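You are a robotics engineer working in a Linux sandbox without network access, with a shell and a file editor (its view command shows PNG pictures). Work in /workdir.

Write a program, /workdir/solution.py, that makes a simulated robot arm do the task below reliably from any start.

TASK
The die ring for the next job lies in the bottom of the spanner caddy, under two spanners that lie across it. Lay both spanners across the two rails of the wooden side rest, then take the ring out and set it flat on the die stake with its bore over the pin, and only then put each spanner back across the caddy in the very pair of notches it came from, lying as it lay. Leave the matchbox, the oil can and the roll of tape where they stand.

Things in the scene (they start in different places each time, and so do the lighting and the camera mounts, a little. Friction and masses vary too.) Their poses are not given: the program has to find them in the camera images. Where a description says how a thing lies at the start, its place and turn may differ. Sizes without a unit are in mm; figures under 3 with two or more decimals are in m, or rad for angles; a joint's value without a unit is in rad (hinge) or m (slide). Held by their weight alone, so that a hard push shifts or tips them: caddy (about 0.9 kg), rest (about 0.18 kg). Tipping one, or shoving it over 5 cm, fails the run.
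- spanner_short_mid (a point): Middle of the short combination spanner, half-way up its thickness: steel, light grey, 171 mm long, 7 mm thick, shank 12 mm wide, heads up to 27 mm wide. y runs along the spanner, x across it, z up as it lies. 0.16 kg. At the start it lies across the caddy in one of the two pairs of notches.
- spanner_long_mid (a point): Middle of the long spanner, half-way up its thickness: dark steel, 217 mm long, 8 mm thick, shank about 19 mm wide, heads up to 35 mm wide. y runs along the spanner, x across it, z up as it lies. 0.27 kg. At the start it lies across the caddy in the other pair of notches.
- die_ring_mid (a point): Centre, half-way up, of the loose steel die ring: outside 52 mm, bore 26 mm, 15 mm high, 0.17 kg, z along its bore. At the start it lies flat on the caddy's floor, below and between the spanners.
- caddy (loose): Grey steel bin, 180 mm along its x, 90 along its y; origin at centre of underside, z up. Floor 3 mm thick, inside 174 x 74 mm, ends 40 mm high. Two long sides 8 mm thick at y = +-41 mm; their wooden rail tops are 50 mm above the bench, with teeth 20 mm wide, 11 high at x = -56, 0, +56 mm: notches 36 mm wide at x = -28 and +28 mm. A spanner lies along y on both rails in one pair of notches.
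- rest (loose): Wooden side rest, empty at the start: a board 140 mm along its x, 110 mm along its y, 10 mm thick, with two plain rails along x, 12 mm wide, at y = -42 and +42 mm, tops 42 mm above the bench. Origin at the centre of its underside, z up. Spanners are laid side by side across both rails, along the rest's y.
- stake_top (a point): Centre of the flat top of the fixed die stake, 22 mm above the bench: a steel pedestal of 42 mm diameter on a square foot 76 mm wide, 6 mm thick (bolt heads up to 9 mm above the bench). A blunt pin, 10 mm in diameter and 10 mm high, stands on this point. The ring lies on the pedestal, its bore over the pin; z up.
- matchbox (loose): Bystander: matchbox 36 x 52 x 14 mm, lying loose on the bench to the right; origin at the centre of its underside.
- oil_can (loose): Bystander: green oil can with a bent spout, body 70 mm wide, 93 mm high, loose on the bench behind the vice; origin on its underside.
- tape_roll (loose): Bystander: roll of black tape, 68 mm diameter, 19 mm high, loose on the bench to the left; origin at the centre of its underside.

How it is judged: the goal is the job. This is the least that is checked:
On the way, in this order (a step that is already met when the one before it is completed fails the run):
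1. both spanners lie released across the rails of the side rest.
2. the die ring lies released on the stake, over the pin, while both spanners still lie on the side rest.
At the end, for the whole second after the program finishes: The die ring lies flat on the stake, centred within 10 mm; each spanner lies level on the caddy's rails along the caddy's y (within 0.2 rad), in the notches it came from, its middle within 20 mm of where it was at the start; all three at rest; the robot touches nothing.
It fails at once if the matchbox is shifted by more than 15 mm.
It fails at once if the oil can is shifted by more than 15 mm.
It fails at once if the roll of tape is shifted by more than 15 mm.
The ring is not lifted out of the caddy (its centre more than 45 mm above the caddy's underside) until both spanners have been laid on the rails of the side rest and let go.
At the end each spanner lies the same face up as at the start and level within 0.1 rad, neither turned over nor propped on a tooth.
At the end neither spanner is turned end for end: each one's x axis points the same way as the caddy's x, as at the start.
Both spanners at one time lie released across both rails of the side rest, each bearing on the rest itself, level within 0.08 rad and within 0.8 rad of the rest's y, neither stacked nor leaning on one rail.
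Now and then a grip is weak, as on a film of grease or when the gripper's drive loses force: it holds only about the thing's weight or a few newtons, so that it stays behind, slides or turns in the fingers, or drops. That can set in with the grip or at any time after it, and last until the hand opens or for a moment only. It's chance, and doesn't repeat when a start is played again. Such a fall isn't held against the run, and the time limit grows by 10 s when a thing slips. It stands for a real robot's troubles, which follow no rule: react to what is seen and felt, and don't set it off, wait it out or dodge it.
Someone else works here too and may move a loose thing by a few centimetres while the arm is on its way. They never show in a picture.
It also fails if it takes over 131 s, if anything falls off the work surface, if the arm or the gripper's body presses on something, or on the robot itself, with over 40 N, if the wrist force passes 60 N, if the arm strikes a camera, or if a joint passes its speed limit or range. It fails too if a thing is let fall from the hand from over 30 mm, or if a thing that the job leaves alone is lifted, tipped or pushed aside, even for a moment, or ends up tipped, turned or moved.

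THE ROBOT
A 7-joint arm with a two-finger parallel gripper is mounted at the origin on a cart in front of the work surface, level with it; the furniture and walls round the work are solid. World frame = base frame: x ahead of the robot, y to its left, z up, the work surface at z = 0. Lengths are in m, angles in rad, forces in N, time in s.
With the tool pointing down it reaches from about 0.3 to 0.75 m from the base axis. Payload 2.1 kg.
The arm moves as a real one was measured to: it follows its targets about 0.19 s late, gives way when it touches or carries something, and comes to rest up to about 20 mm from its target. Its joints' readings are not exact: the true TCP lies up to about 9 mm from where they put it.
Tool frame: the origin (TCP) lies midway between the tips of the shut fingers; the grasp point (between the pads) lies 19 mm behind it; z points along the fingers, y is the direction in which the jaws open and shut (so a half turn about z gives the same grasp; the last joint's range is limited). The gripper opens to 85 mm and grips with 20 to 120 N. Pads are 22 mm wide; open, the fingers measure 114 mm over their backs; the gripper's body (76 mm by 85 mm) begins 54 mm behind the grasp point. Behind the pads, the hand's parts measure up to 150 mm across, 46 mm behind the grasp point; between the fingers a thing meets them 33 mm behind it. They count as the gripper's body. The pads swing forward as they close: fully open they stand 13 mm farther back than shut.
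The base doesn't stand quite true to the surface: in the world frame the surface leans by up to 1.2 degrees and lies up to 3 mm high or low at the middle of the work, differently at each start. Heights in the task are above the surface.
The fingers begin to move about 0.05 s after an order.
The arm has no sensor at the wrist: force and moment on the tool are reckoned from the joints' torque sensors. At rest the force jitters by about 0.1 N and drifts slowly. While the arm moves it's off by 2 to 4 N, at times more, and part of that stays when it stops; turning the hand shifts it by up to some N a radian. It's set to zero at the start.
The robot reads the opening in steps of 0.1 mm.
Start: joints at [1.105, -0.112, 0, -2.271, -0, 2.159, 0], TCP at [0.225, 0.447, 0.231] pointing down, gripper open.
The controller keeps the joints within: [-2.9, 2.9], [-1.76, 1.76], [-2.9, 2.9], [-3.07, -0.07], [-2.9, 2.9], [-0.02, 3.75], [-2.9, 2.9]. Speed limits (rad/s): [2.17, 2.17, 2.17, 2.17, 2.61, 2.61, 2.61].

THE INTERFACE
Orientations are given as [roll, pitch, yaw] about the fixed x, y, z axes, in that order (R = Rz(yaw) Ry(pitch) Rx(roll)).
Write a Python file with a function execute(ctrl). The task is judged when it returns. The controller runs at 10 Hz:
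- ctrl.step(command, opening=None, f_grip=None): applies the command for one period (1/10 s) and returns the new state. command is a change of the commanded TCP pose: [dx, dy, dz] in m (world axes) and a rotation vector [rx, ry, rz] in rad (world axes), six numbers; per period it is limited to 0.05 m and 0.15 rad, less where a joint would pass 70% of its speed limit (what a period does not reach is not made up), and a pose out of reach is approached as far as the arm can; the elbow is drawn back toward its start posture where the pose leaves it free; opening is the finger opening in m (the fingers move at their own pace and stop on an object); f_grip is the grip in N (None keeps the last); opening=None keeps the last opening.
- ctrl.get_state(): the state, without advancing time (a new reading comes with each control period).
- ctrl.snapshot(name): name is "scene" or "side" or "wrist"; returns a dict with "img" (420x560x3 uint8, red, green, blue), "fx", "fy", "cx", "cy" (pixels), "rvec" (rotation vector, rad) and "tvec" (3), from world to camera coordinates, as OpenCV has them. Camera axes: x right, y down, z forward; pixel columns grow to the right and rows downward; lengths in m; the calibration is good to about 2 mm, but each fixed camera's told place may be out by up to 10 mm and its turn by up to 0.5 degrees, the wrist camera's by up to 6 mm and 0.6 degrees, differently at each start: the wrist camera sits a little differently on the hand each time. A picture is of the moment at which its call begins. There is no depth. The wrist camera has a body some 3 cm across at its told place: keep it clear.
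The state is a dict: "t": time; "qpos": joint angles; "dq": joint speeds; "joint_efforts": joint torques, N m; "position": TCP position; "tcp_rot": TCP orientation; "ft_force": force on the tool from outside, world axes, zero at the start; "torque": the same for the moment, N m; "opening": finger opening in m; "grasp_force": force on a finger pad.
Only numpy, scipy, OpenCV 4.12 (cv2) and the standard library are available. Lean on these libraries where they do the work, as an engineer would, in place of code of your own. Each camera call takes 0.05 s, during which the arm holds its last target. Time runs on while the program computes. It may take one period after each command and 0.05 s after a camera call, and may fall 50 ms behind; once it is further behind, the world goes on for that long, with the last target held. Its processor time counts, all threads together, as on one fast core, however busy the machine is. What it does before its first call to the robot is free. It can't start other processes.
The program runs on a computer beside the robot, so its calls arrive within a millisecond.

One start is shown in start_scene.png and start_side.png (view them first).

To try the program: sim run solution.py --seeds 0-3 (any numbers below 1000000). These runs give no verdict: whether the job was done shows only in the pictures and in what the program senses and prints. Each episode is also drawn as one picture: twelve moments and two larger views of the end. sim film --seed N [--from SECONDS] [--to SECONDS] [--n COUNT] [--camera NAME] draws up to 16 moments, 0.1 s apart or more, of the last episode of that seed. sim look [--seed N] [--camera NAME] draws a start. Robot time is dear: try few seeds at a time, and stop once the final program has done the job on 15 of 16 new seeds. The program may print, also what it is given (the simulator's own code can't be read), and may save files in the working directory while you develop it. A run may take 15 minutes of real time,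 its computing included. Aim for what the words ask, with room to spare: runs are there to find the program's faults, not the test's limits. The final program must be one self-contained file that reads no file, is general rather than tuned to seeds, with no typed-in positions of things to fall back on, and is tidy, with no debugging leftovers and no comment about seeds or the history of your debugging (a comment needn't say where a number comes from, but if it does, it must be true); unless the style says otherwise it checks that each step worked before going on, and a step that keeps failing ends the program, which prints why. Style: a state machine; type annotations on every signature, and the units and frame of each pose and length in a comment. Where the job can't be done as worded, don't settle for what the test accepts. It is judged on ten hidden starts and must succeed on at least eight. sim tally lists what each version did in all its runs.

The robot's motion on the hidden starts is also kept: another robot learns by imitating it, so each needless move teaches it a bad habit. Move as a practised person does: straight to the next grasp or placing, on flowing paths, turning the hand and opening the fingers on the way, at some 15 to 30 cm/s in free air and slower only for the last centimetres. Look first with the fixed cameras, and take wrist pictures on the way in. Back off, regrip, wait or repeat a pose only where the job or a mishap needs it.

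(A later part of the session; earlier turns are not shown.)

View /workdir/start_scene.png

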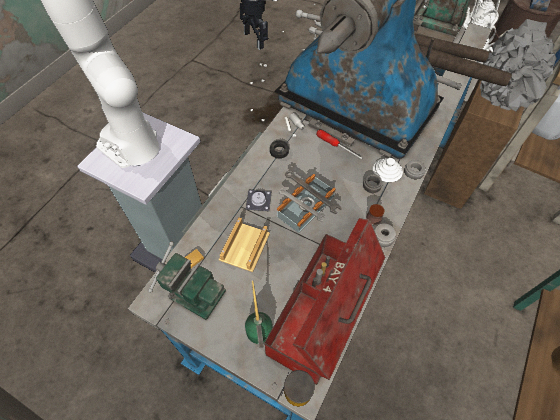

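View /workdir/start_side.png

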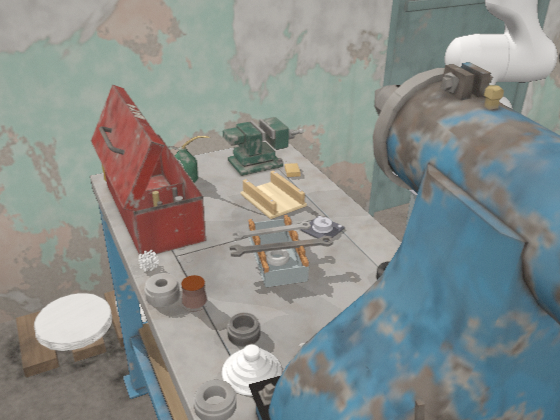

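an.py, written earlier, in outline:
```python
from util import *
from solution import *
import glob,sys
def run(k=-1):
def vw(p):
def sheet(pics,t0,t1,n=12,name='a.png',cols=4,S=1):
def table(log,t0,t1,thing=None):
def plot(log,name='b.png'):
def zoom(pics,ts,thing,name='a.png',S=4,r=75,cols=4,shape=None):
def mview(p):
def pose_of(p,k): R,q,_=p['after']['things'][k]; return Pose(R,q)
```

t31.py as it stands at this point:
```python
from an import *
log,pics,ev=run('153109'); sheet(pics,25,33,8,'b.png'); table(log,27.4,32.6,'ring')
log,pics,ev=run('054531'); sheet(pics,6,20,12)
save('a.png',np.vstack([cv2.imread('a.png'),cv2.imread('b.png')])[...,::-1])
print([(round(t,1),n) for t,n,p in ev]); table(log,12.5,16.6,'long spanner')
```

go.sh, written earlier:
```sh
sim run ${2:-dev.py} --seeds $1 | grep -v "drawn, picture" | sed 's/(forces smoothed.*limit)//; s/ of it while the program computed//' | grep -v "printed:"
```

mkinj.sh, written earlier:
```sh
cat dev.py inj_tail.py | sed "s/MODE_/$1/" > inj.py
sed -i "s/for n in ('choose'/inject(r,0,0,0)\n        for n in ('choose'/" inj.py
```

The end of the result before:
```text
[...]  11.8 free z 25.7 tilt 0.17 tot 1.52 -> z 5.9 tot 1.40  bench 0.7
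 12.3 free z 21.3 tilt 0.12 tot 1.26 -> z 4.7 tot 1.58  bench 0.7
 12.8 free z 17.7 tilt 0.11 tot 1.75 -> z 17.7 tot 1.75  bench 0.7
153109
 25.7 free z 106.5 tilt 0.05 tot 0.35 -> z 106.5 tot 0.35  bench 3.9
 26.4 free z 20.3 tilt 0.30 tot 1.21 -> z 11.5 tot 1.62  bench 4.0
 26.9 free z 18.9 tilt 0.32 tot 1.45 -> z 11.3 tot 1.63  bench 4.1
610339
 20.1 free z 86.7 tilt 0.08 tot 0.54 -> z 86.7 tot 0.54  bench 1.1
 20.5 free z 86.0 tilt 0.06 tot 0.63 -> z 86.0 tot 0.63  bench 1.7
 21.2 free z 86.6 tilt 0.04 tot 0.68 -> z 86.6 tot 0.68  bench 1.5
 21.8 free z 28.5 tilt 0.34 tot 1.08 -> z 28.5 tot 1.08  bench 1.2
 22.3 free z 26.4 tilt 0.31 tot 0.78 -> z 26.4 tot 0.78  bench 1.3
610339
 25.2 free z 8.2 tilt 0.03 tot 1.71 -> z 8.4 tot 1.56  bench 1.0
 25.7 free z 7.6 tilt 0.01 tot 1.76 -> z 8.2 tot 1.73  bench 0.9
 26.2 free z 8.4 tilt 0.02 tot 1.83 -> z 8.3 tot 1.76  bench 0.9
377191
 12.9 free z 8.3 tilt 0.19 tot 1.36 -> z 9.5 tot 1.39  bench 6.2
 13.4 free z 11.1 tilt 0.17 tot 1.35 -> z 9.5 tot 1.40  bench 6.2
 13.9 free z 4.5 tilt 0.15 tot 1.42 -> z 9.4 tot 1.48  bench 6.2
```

```bash
cd /workdir && sh mkinj.sh turn && sh go.sh 21-23 inj.py | cut -c1-330; sh mkinj.sh drop && sh go.sh 24-27 inj.py | cut -c1-330
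```

```text
seed 21: ran (30.43 s, 0.18 s)
  peaks : {'wrist_N': 8.54, 'joint_speed': 0.54}
    {('short spanner', 'caddy'): -0.2084610262371967, ('ring', 'stake'): -0.16341968747355815}
    DONE
    7s l g(0 -15 0.00) d(-0.2 0.3 1.4) spot(-44 0) | 12s s g(-3 -13 0.00) d(1.1 0.5 1.1) spot(12 0) | 18s r g(-1 -7 0.00) d(-1.7 -3.3 2.3) spot(0 0) | 23s s g(-5 -8 0.13) d(-0.4 -0.9 -0.9) spot(29 -4) | 28s l g(-3 -12 0.00) d(-1.0 1.0 -0.4) spot(-27 -4)
    end [-1.   0.9 -0.2 -0.4  0.   0.4] mount [-0.8 -1.3 -0.4] maxcpu 0.10
    339085 caddy [0.56 0.18] rest [ 0.64 -0.03]
seed 22: ran (35.72 s, 0.27 s)
  peaks : {'wrist_N': 10.29, 'joint_speed': 0.69}
    {('long spanner', 'caddy'): 0.13574712442969603, ('ring', 'stake'): 0.32851214382489646}
    7.2 s: short spanner: the hand ran into something
    DONE
    9s s g(-5 -14 0.00) d(-1.3 1.8 3.7) spot(-4 -18) | 15s l g(1 -14 0.00) d(1.7 1.6 0.2) spot(52 0) | 22s r g(0 -6 0.34) d(4.9 3.8 -0.1) spot(0 0) | 28s l g(2 -17 0.12) d(-2.2 0.4 1.5) spot(29 3) | 34s s g(-1 -14 0.00) d(1.0 -0.3 0.0) spot(-27 1)
    end [-1.6  0.5  1.5 -0.5  3.4  4.1] mount [ 2.9 -2.   2.5] maxcpu 0.14
    382037 caddy [ 0.56 -0.12] rest [0.53 0.2 ]
seed 23: ran (33.22 s, 0.23 s)
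  peaks : {'wrist_N': 7.52, 'joint_speed': 0.59}; upsets: ['rest was moved 27 mm at 5.1 s']
    {('short spanner', 'caddy'): -0.12866504494886544, ('ring', 'stake'): 0.3339835630424306}
    DONE
    7s s g(-3 -14 0.00) d(-0.8 0.7 0.3) spot(-52 -12) | 13s l g(-6 -15 0.00) d(-1.7 0.1 1.4) spot(4 -24) | 20s r g(-1 -7 0.35) d(-0.8 3.1 0.5) spot(0 0) | 25s s g(-2 -12 0.09) d(0.1 -1.1 -0.4) spot(-29 -1) | 31s l g(-12 -13 0.00) d(-0.4 -1.7 -1.0) spot(28 2)
    end [ 0.2  0.1 -0.6 -0.6 -0.2  4.4] mount [ 2.2 -1.7 -3.8] maxcpu 0.08
    368042 caddy [0.61 0.18] rest [ 0.65 -0.17]
3 run
seed 24: ran (46.25 s, 0.7 s)
  peaks : {'wrist_N': 10.98, 'joint_speed': 0.39}; upsets: ['rest was moved 35 mm at 2.5 s']
    inject 5.2 ('long spanner', 'rest') 0.08
    5.7 s: long spanner: it slipped out of the fingers
    17.9 s: long spanner: it did not get onto the rest
    26.9 s: long spanner: it did not get onto the rest
    36.0 s: long spanner: it did not get onto the rest
    45.0 s: long spanner: it did not get onto the rest
    ABORT the long spanner could not be laid on the rest: it did not get onto the rest
    
    end [-192.3  130.3    0.     0.   235.3 -116.1] mount [-3.6  3.3  3.4] maxcpu 1.07
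    635421 caddy [ 0.55 -0.08] rest [0.7  0.19]
seed 25: ran (35.45 s, 0.75 s)
  peaks : {'wrist_N': 19.43, 'joint_speed': 0.43}
    inject 16.3 ('ring', 'stake') 0.82
    16.8 s: ring: it slipped out of the fingers
    inject 22.9 ('long spanner', 'caddy') 0.18
    23.4 s: long spanner: it slipped out of the fingers
    DONE
    6s l g(-3 -14 0.00) d(-0.1 1.9 3.5) spot(-52 -12) | 11s s g(3 -16 0.00) d(-3.2 0.1 1.0) spot(4 6) | 19s r g(-2 -7 0.00) d(-3.2 7.7 -0.1) spot(0 0) | 28s l g(-2 -13 0.00) d(-1.6 0.6 0.3) spot(-29 2) | 33s s g(-12 -12 0.00) d(1.5 -0.2 -0.5) spot(27 4)
    end [-1.2  1.2  1.2  1.6 -1.8  5. ] mount [3.6 2.5 0.6] maxcpu 0.99
    561420 caddy [0.62 0.05] rest [ 0.65 -0.16]
seed 26: ran (59.43 s, 16.38 s)
  peaks : {'wrist_N': 10.08, 'joint_speed': 0.49}
    inject 16.9 ('ring', 'stake') 0.66
    17.4 s: ring: it slipped out of the fingers
    inject 29.9 ('short spanner', 'caddy') 0.23
    30.4 s: short spanner: it slipped out of the fingers
    34.9 s: short spanner: it is not to be seen
    42.1 s: short spanner: it is not to be seen
    49.2 s: short spanner: it is not to be seen
    56.4 s: short spanner: it is not to be seen
    ABORT the short spanner could not be laid on the caddy: it is not to be seen
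    7s s g(-4 -13 0.00) d(-2.0 -0.6 -0.9) spot(-44 0) | 12s l g(-1 -16 0.00) d(-0.1 -1.3 3.3) spot(12 -6) | 26s r g(-3 -6 0.00) d(-0.9 1.1 -1.8) spot(0 0)
    end [192.   10.1  21.3   4.5   0.4   1.8] mount [ 5.6 -0.1 -0.5] maxcpu 4.76
    669555 caddy [ 0.58 -0.  ] rest [ 0.64 -0.21]
seed 27: ran (42.08 s, 0.88 s)
  peaks : {'wrist_N': 8.76, 'joint_speed': 0.39}; upsets: ['rest was moved 32 mm at 3.3 s']
    inject 16.4 ('ring', 'stake') 0.17
    16.9 s: ring: it slipped out of the fingers
    inject 29.0 ('long spanner', 'caddy') 0.57
    29.5 s: long spanner: it slipped out of the fingers
    DONE
    7s l g(1 -14 0.00) d(-0.3 -0.9 1.3) spot(-44 0) | 12s s g(-3 -13 0.00) d(-0.8 -1.4 1.1) spot(12 0) | 25s r g(-1 -7 0.00) d(-1.6 0.2 -0.8) spot(0 0) | 34s l g(-2 -13 0.00) d(-4.1 -3.6 1.5) spot(-26 -0) | 40s s g(1 -14 0.00) d(-0.4 -1.3 0.2) spot(31 4)
    end [-4.7 -2.2 -0.6 -0.2 -2.   0.5] mount [ 0.7 -4.7  3.1] maxcpu 0.80
    574980 caddy [0.61 0.1 ] rest [ 0.53 -0.13]
4 run
```

```bash
cd /workdir && cat > t31.py <<'E'
from an import *
log,pics,ev=run('382037'); sheet(pics,5,9,8,'b.png'); table(log,6,8.8,'rest')
log,pics,ev=run('635421'); sheet(pics,6,18,8)
save('a.png',np.vstack([cv2.imread('a.png'),cv2.imread('b.png')])[...,::-1])
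print([(round(t,1),n) for t,n,p in ev]); table(log[::3],9,14,'rest'); print(log[130]['qpos'],log[130]['ref'],log[130]['bias'])
E
python3 t31.py
```

View /workdir/a.png

```text
6.02 carry [531.7 118.5  81.8] [-14.3  50.6  -0.5] [-1.  -2.4 -2.2] 10.7 68 [524.1 199.   -2.6] 0.2
6.17 carry [521.3 156.4  82.1] [-6.9 30.  -2.3] [-0.4  0.8 -1.6] 10.7 68 [526.1 200.7  -2.7] 0.1
6.27 carry [515.2 178.3  82. ] [-2.9 20.3 -4.1] [-1.3  1.6 -1. ] 10.7 68 [526.1 200.7  -2.7] 0.2
6.42 carry [510.1 199.1  81.7] [  4.7   2.  -17.9] [-0.8  1.2 -0.5] 10.7 68 [529.6 200.7  -0.7] 0.1
6.52 carry [511.3 201.   78.3] [  3.7   0.4 -14.5] [-1.7 -0.4 -0.2] 10.7 68 [529.6 200.7  -0.7] 0.2
6.67 carry [513.4 201.2  66.9] [  2.5   0.8 -15.4] [-1.6  0.9  0.4] 10.7 68 [530.7 201.3  -0.4] 0.1
6.77 carry [515.8 200.6  59.7] [  0.2   1.4 -19.3] [-1.4  1.5 -0.4] 10.7 68 [530.7 201.3  -0.4] 0.2
6.92 carry [517.3 200.4  45.2] [ -1.7   1.6 -10.1] [-0.9  1.7 -0.5] 10.7 68 [530.4 201.3  -0.5] 0.1
7.02 carry [516.8 201.9  36.8] [-1.2  0.1 -6.3] [ 0.5  1.1 -0.9] 10.7 68 [530.4 201.3  -0.5] 0.2
7.12 carry [517.1 202.7  31.6] [-1.6 -0.7 -3.7] [-9.4 -2.7 23.2] 10.7 72 [530.4 201.3  -0.5] 0.3
7.22 carry [518.2 203.   31.8] [-2.7 -0.8  3.8] [-2.5  0.2  1.7] 10.7 69 [530.4 201.3  -0.5] 0.5
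7.32 carry [518.  203.   32.7] [-2.4 -1.  16.5] [-1.7  0.4 -3. ] 10.7 68 [530.4 201.3  -0.5] 0.5
7.42 carry [517.  202.3  37.7] [-1.5 -0.3 27.1] [-0.9  1.8 -4.8] 10.7 68 [530.4 201.3  -0.5] 0.6
7.52 carry [517.9 201.9  49.1] [-2.3 -0.  26.5] [-0.6  1.2 -3.6] 10.7 68 [530.4 201.3  -0.5] 0.8
7.72 carry [520.9 198.8  77.1] [-5.4  3.1  0.1] [-1.2  2.3 -2.3] 10.7 68 [530.4 201.3  -0.4] 0.2
7.87 carry [518.7 197.5  83.5] [ -3.    3.9 -20. ] [-0.2  1.  -0.1] 10.7 68 [530.4 200.6  -0.5] 0.1
7.97 carry [516.5 196.8  79.1] [ -0.7   4.5 -24.1] [-0.7  0.5 -0. ] 10.7 68 [530.4 200.6  -0.5] 0.2
8.12 carry [513.2 199.9  62. ] [  2.6   1.7 -12.8] [0.  0.3 0.1] 10.7 68 [530.4 200.9  -0.4] 0.1
8.22 carry [510.3 202.8  50.7] [  5.5  -1.2 -11.7] [-0.4  0.5 -0.6] 10.7 68 [530.4 200.9  -0.4] 0.2
8.37 carry [510.5 205.1  38.7] [ 5.2 -2.7 -1.9] [-2.1  1.1 -1. ] 10.7 68 [530.7 201.9  -0.2] 0.2
8.47 carry [512.4 205.8  34. ] [ 3.3 -3.4  2.7] [-1.9  0.9 -2.4] 10.7 68 [530.7 201.9  -0.2] 0.2
8.57 carry [513.6 205.9  33.1] [ 2.2 -3.4  2.7] [-2.   0.2 -1.8] 10.7 68 [530.7 201.9  -0.2] 0.4
8.67 carry [515.6 205.3  34.1] [ 0.2 -2.9 -2.2] [-1.8  0.7 -1.7] 10.7 68 [530.7 201.9  -0.2] 0.5
8.77 carry [517.  204.3  34.5] [-1.2 -1.8 -6.2] [-3.7  1.2 -1. ] 10.7 68 [530.7 201.9  -0.2] 0.6
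[(0.0, 'choose'), (0.0, 'reach'), (4.1, 'grip'), (4.5, 'carry'), (5.7, 'find'), (7.0, 'choose'), (7.0, 'reach'), (8.7, 'grip'), (8.9, 'carry'), (17.9, 'carry'), (26.9, 'carry'), (36.0, 'carry')]
9.30 carry [633.5  26.2  18.9] [-0.4 -1.5 43.4] [ 0.5  2.7 -6.6] 13.9 70 [704.1 188.    6.3] inf
9.70 carry [634.2  28.   98.9] [-1.1 -3.3 30.1] [-0.8  2.  -3.2] 13.9 70 [704.1 188.    6.3] inf
10.05 carry [644.8  32.9 145.4] [23.3 37.5  1.4] [-0.9 -0.9 -2.3] 13.9 70 [704.1 188.    6.3] inf
10.45 carry [679.6  96.1 154.3] [12.7 11.1  9.3] [-1.5  0.2 -3.5] 13.9 70 [704.1 188.    6.3] inf
10.80 carry [695.6 121.7 160.8] [11.9  9.5  2.9] [-1.1  1.  -3.6] 13.9 70 [704.1 188.    6.3] inf
11.20 carry [704.7 131.  168.6] [-0.5  2.5  1.9] [-0.6  1.2 -3.7] 13.9 70 [704.1 188.    6.3] inf
11.55 carry [701.8 133.9 167.4] [ 2.3 -0.4  3.2] [ 0.3  0.6 -2.6] 13.9 70 [704.1 188.    6.3] inf
11.95 carry [703.7 132.8 170.1] [0.4 0.7 0.4] [ 1.2  1.4 -3.7] 13.9 70 [704.1 188.    6.3] inf
12.30 carry [703.5 134.5 170.7] [ 0.6 -1.  -0.2] [ 0.4  0.9 -3.8] 13.9 70 [704.1 188.    6.3] inf
12.70 carry [704.4 131.8 184.9] [ 2.1  1.1 15. ] [ 0.5  0.5 -5.7] 13.9 70 [704.1 188.    6.3] inf
13.05 carry [708.6 132.2 203.7] [-1.2  0.4 -0.8] [-0.3  1.  -4.6] 13.9 70 [704.1 188.    6.3] inf
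13.45 carry [707.1 132.3 201.6] [0.9 0.1 1.2] [ 0.1  1.3 -1.9] 13.9 70 [704.1 188.    6.3] inf
13.80 carry [707.1 132.8 201.8] [ 0.8 -0.4  1.1] [ 0.3  0.9 -2.2] 13.9 70 [704.1 188.    6.3] inf
[ 0.6  0.3 -0.4 -2.  -0.8  2.9  1.3] [ 0.7  0.1  0.2  0.  -0.7 -0.3] [ 0.  0. -0.  0.  0. -0.]
```

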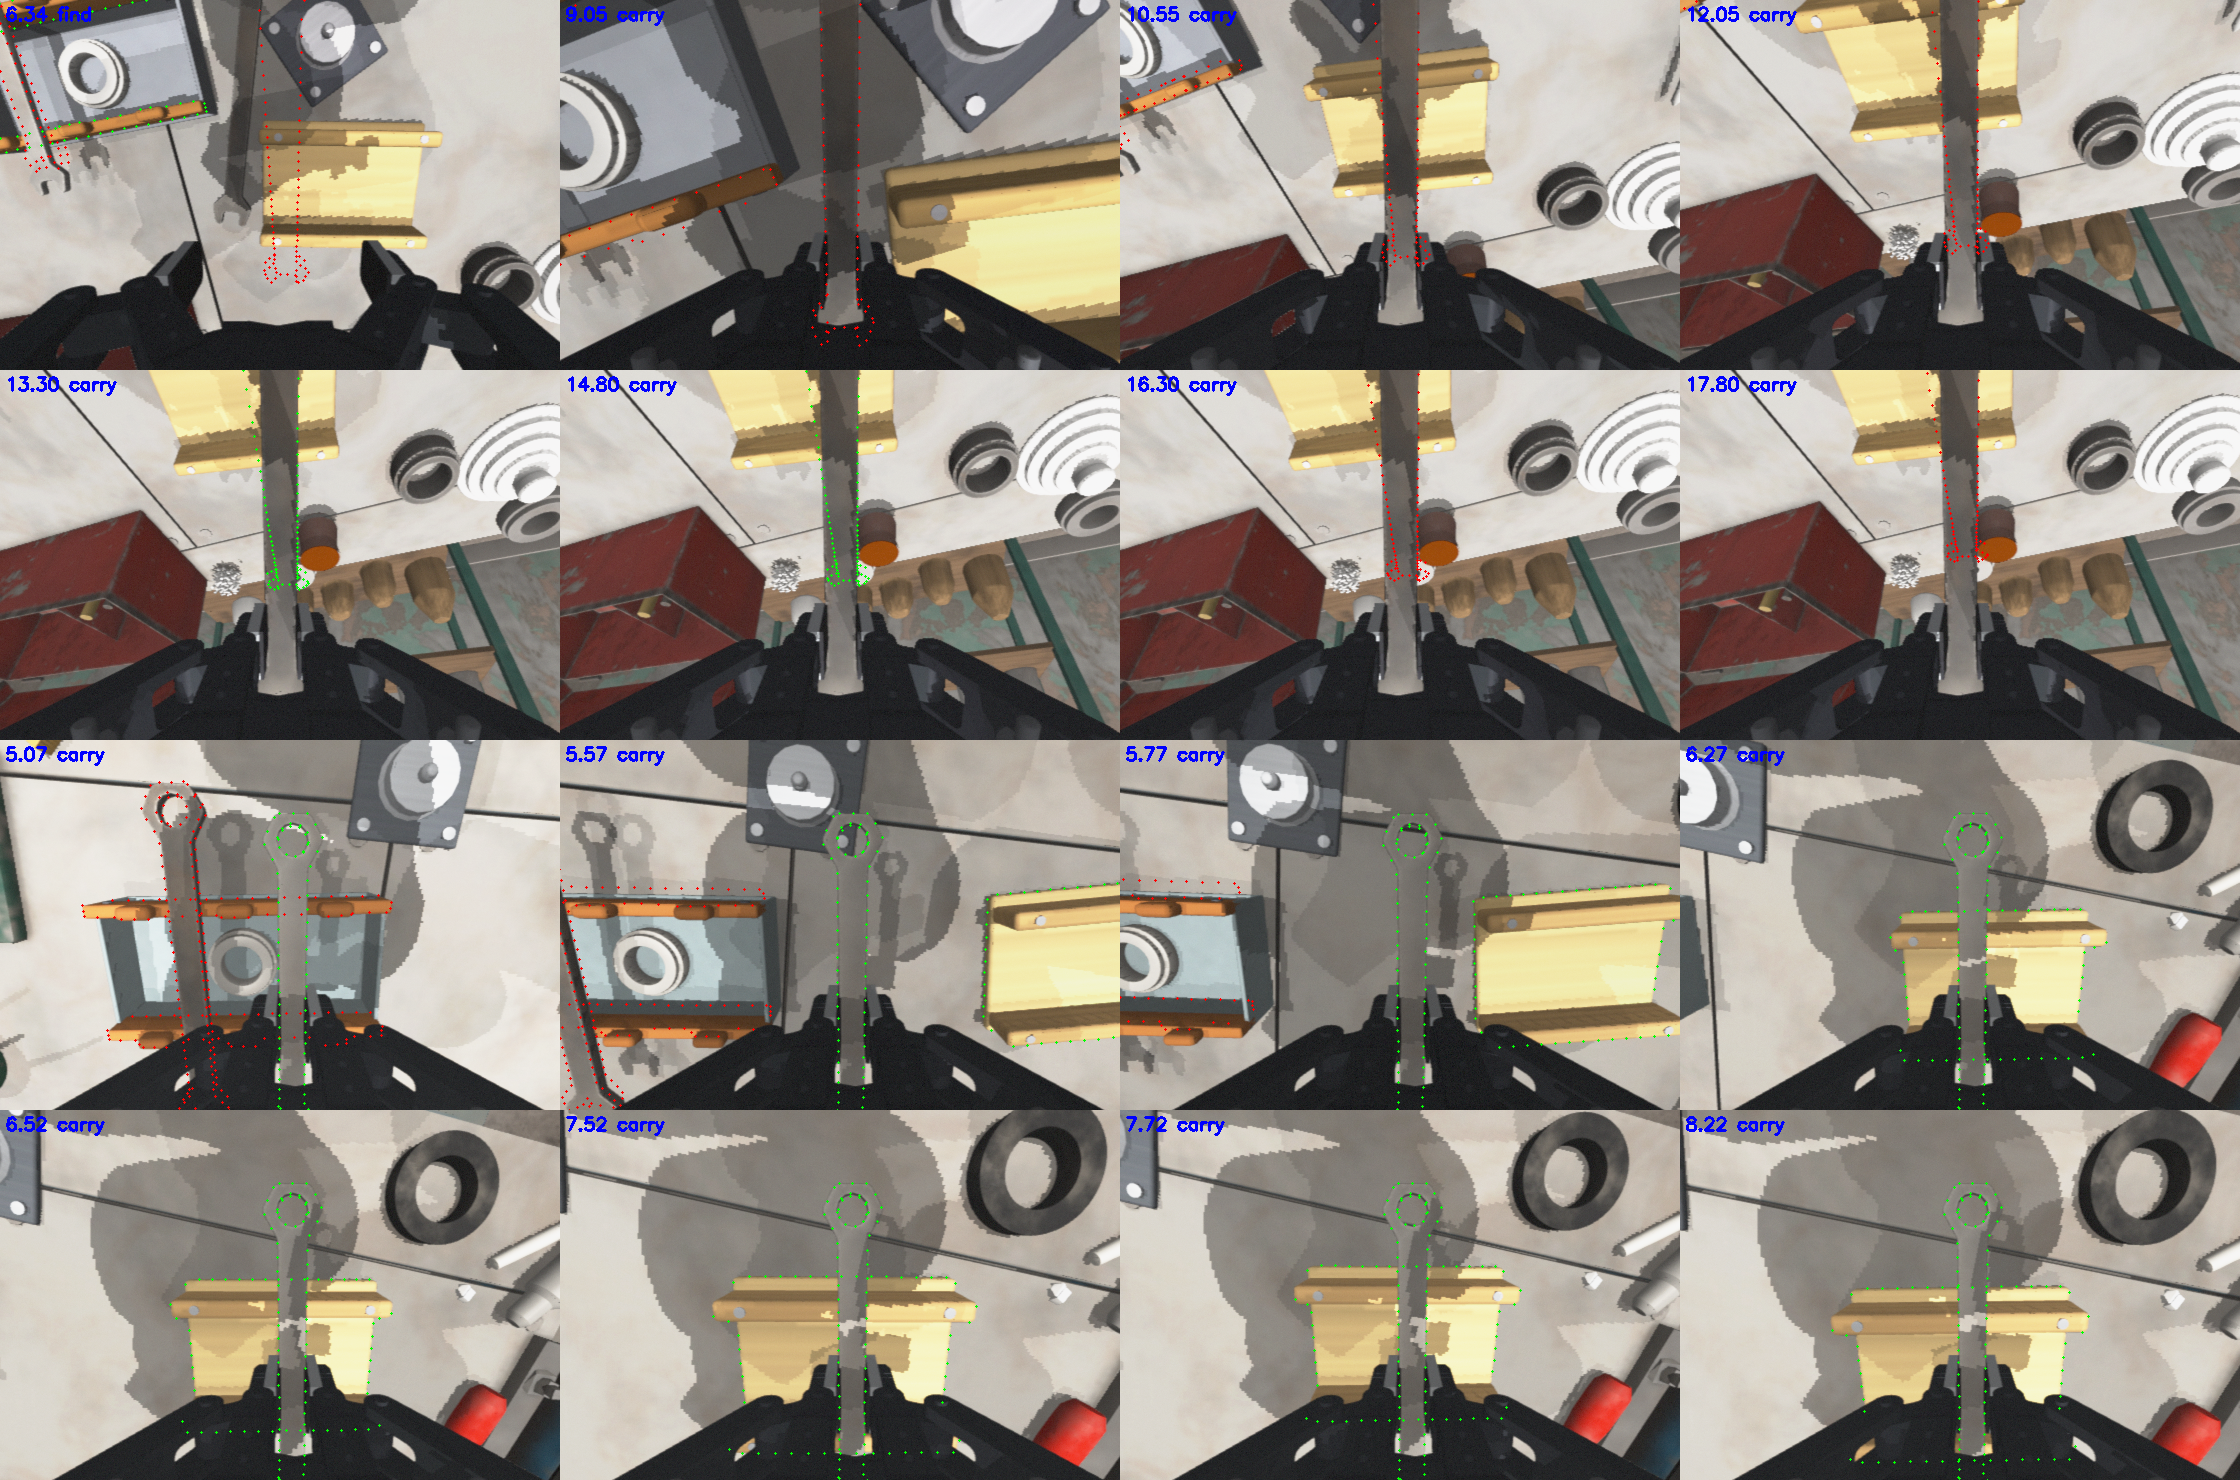

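```bash
cd /workdir && cat > t31.py <<'E'
from an import *
log,pics,ev=run('635421')
sc=[p for p in pics if p['name']=='scene'][0]; w=World(View(sc)); print(w.rest.pose.p,w.rest.pose.yaw,w.caddy.pose.p,w.stake.pose.p)
for p in [p for p in pics if p['name']=='wrist' and 4.5<p['s']['t']<11 and 'after' in p][::2]:
    v=mview(p); g=pose_of(p,'rest'); s,ps=search(v,REST,g,(.1,.1),np.arange(-6,7)*.07,.003)[0]; m=fit(v,REST,ps,np.array([.005,.005,.008,.02,.02,.05]))
    print('%.1f'%p['s']['t'],g.p.round(3),round(g.yaw,2),'inview %.2f'%sample(v.clear,v.project(g.apply(REST.upper)),cv2.INTER_NEAREST).mean(),round(s,2),m.pose.p.round(3),round(m.pose.yaw,2),round(m.score,2),round(m.seen,2))
v=View(sc); im=cv2.resize(np.array(sc['img']),None,fx=3,fy=3)
for f in w.fixtures:
    for u in v.project(f.pose.apply(f.shape.outline(f.pose,v)[0])): cv2.circle(im,tuple(np.int32((u+.5)*3)),1,(0,255,0),-1)
save('a.png',im[300:1000,600:1500])
E
python3 t31.py
```

View /workdir/a.png

```text
[ 0.6864  0.1268 -0.    ] -1.809567009304562 [ 0.5335 -0.0716 -0.    ] [ 0.5358  0.1196 -0.    ]
4.6 [0.704 0.188 0.006] -1.81 inview 0.00 0.02 [0.62  0.089 0.006] -2.16 0.0 0.17
5.1 [0.704 0.188 0.006] -1.81 inview 0.00 0.02 [0.623 0.086 0.006] -2.23 0.0 0.25
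5.6 [0.704 0.188 0.006] -1.81 inview 0.35 0.25 [ 0.667  0.119 -0.001] -1.77 0.44 0.48
7.1 [0.704 0.188 0.006] -1.81 inview 0.60 0.48 [0.665 0.113 0.007] -1.71 0.98 0.87
7.6 [0.704 0.188 0.006] -1.81 inview 0.40 0.35 [0.663 0.115 0.007] -1.71 0.86 0.66
8.1 [0.704 0.188 0.006] -1.81 inview 0.18 0.19 [0.662 0.117 0.007] -1.71 0.37 0.52
9.3 [0.704 0.188 0.006] -1.81 inview 0.11 0.13 [0.666 0.131 0.005] -1.71 0.0 0.26
9.8 [0.704 0.188 0.006] -1.81 inview 0.63 0.36 [0.664 0.117 0.007] -1.71 0.87 0.69
10.3 [0.704 0.188 0.006] -1.81 inview 1.00 0.44 [0.666 0.115 0.007] -1.72 0.76 0.98
10.8 [0.704 0.188 0.006] -1.81 inview 1.00 0.45 [0.668 0.115 0.009] -1.72 0.77 1.0
```

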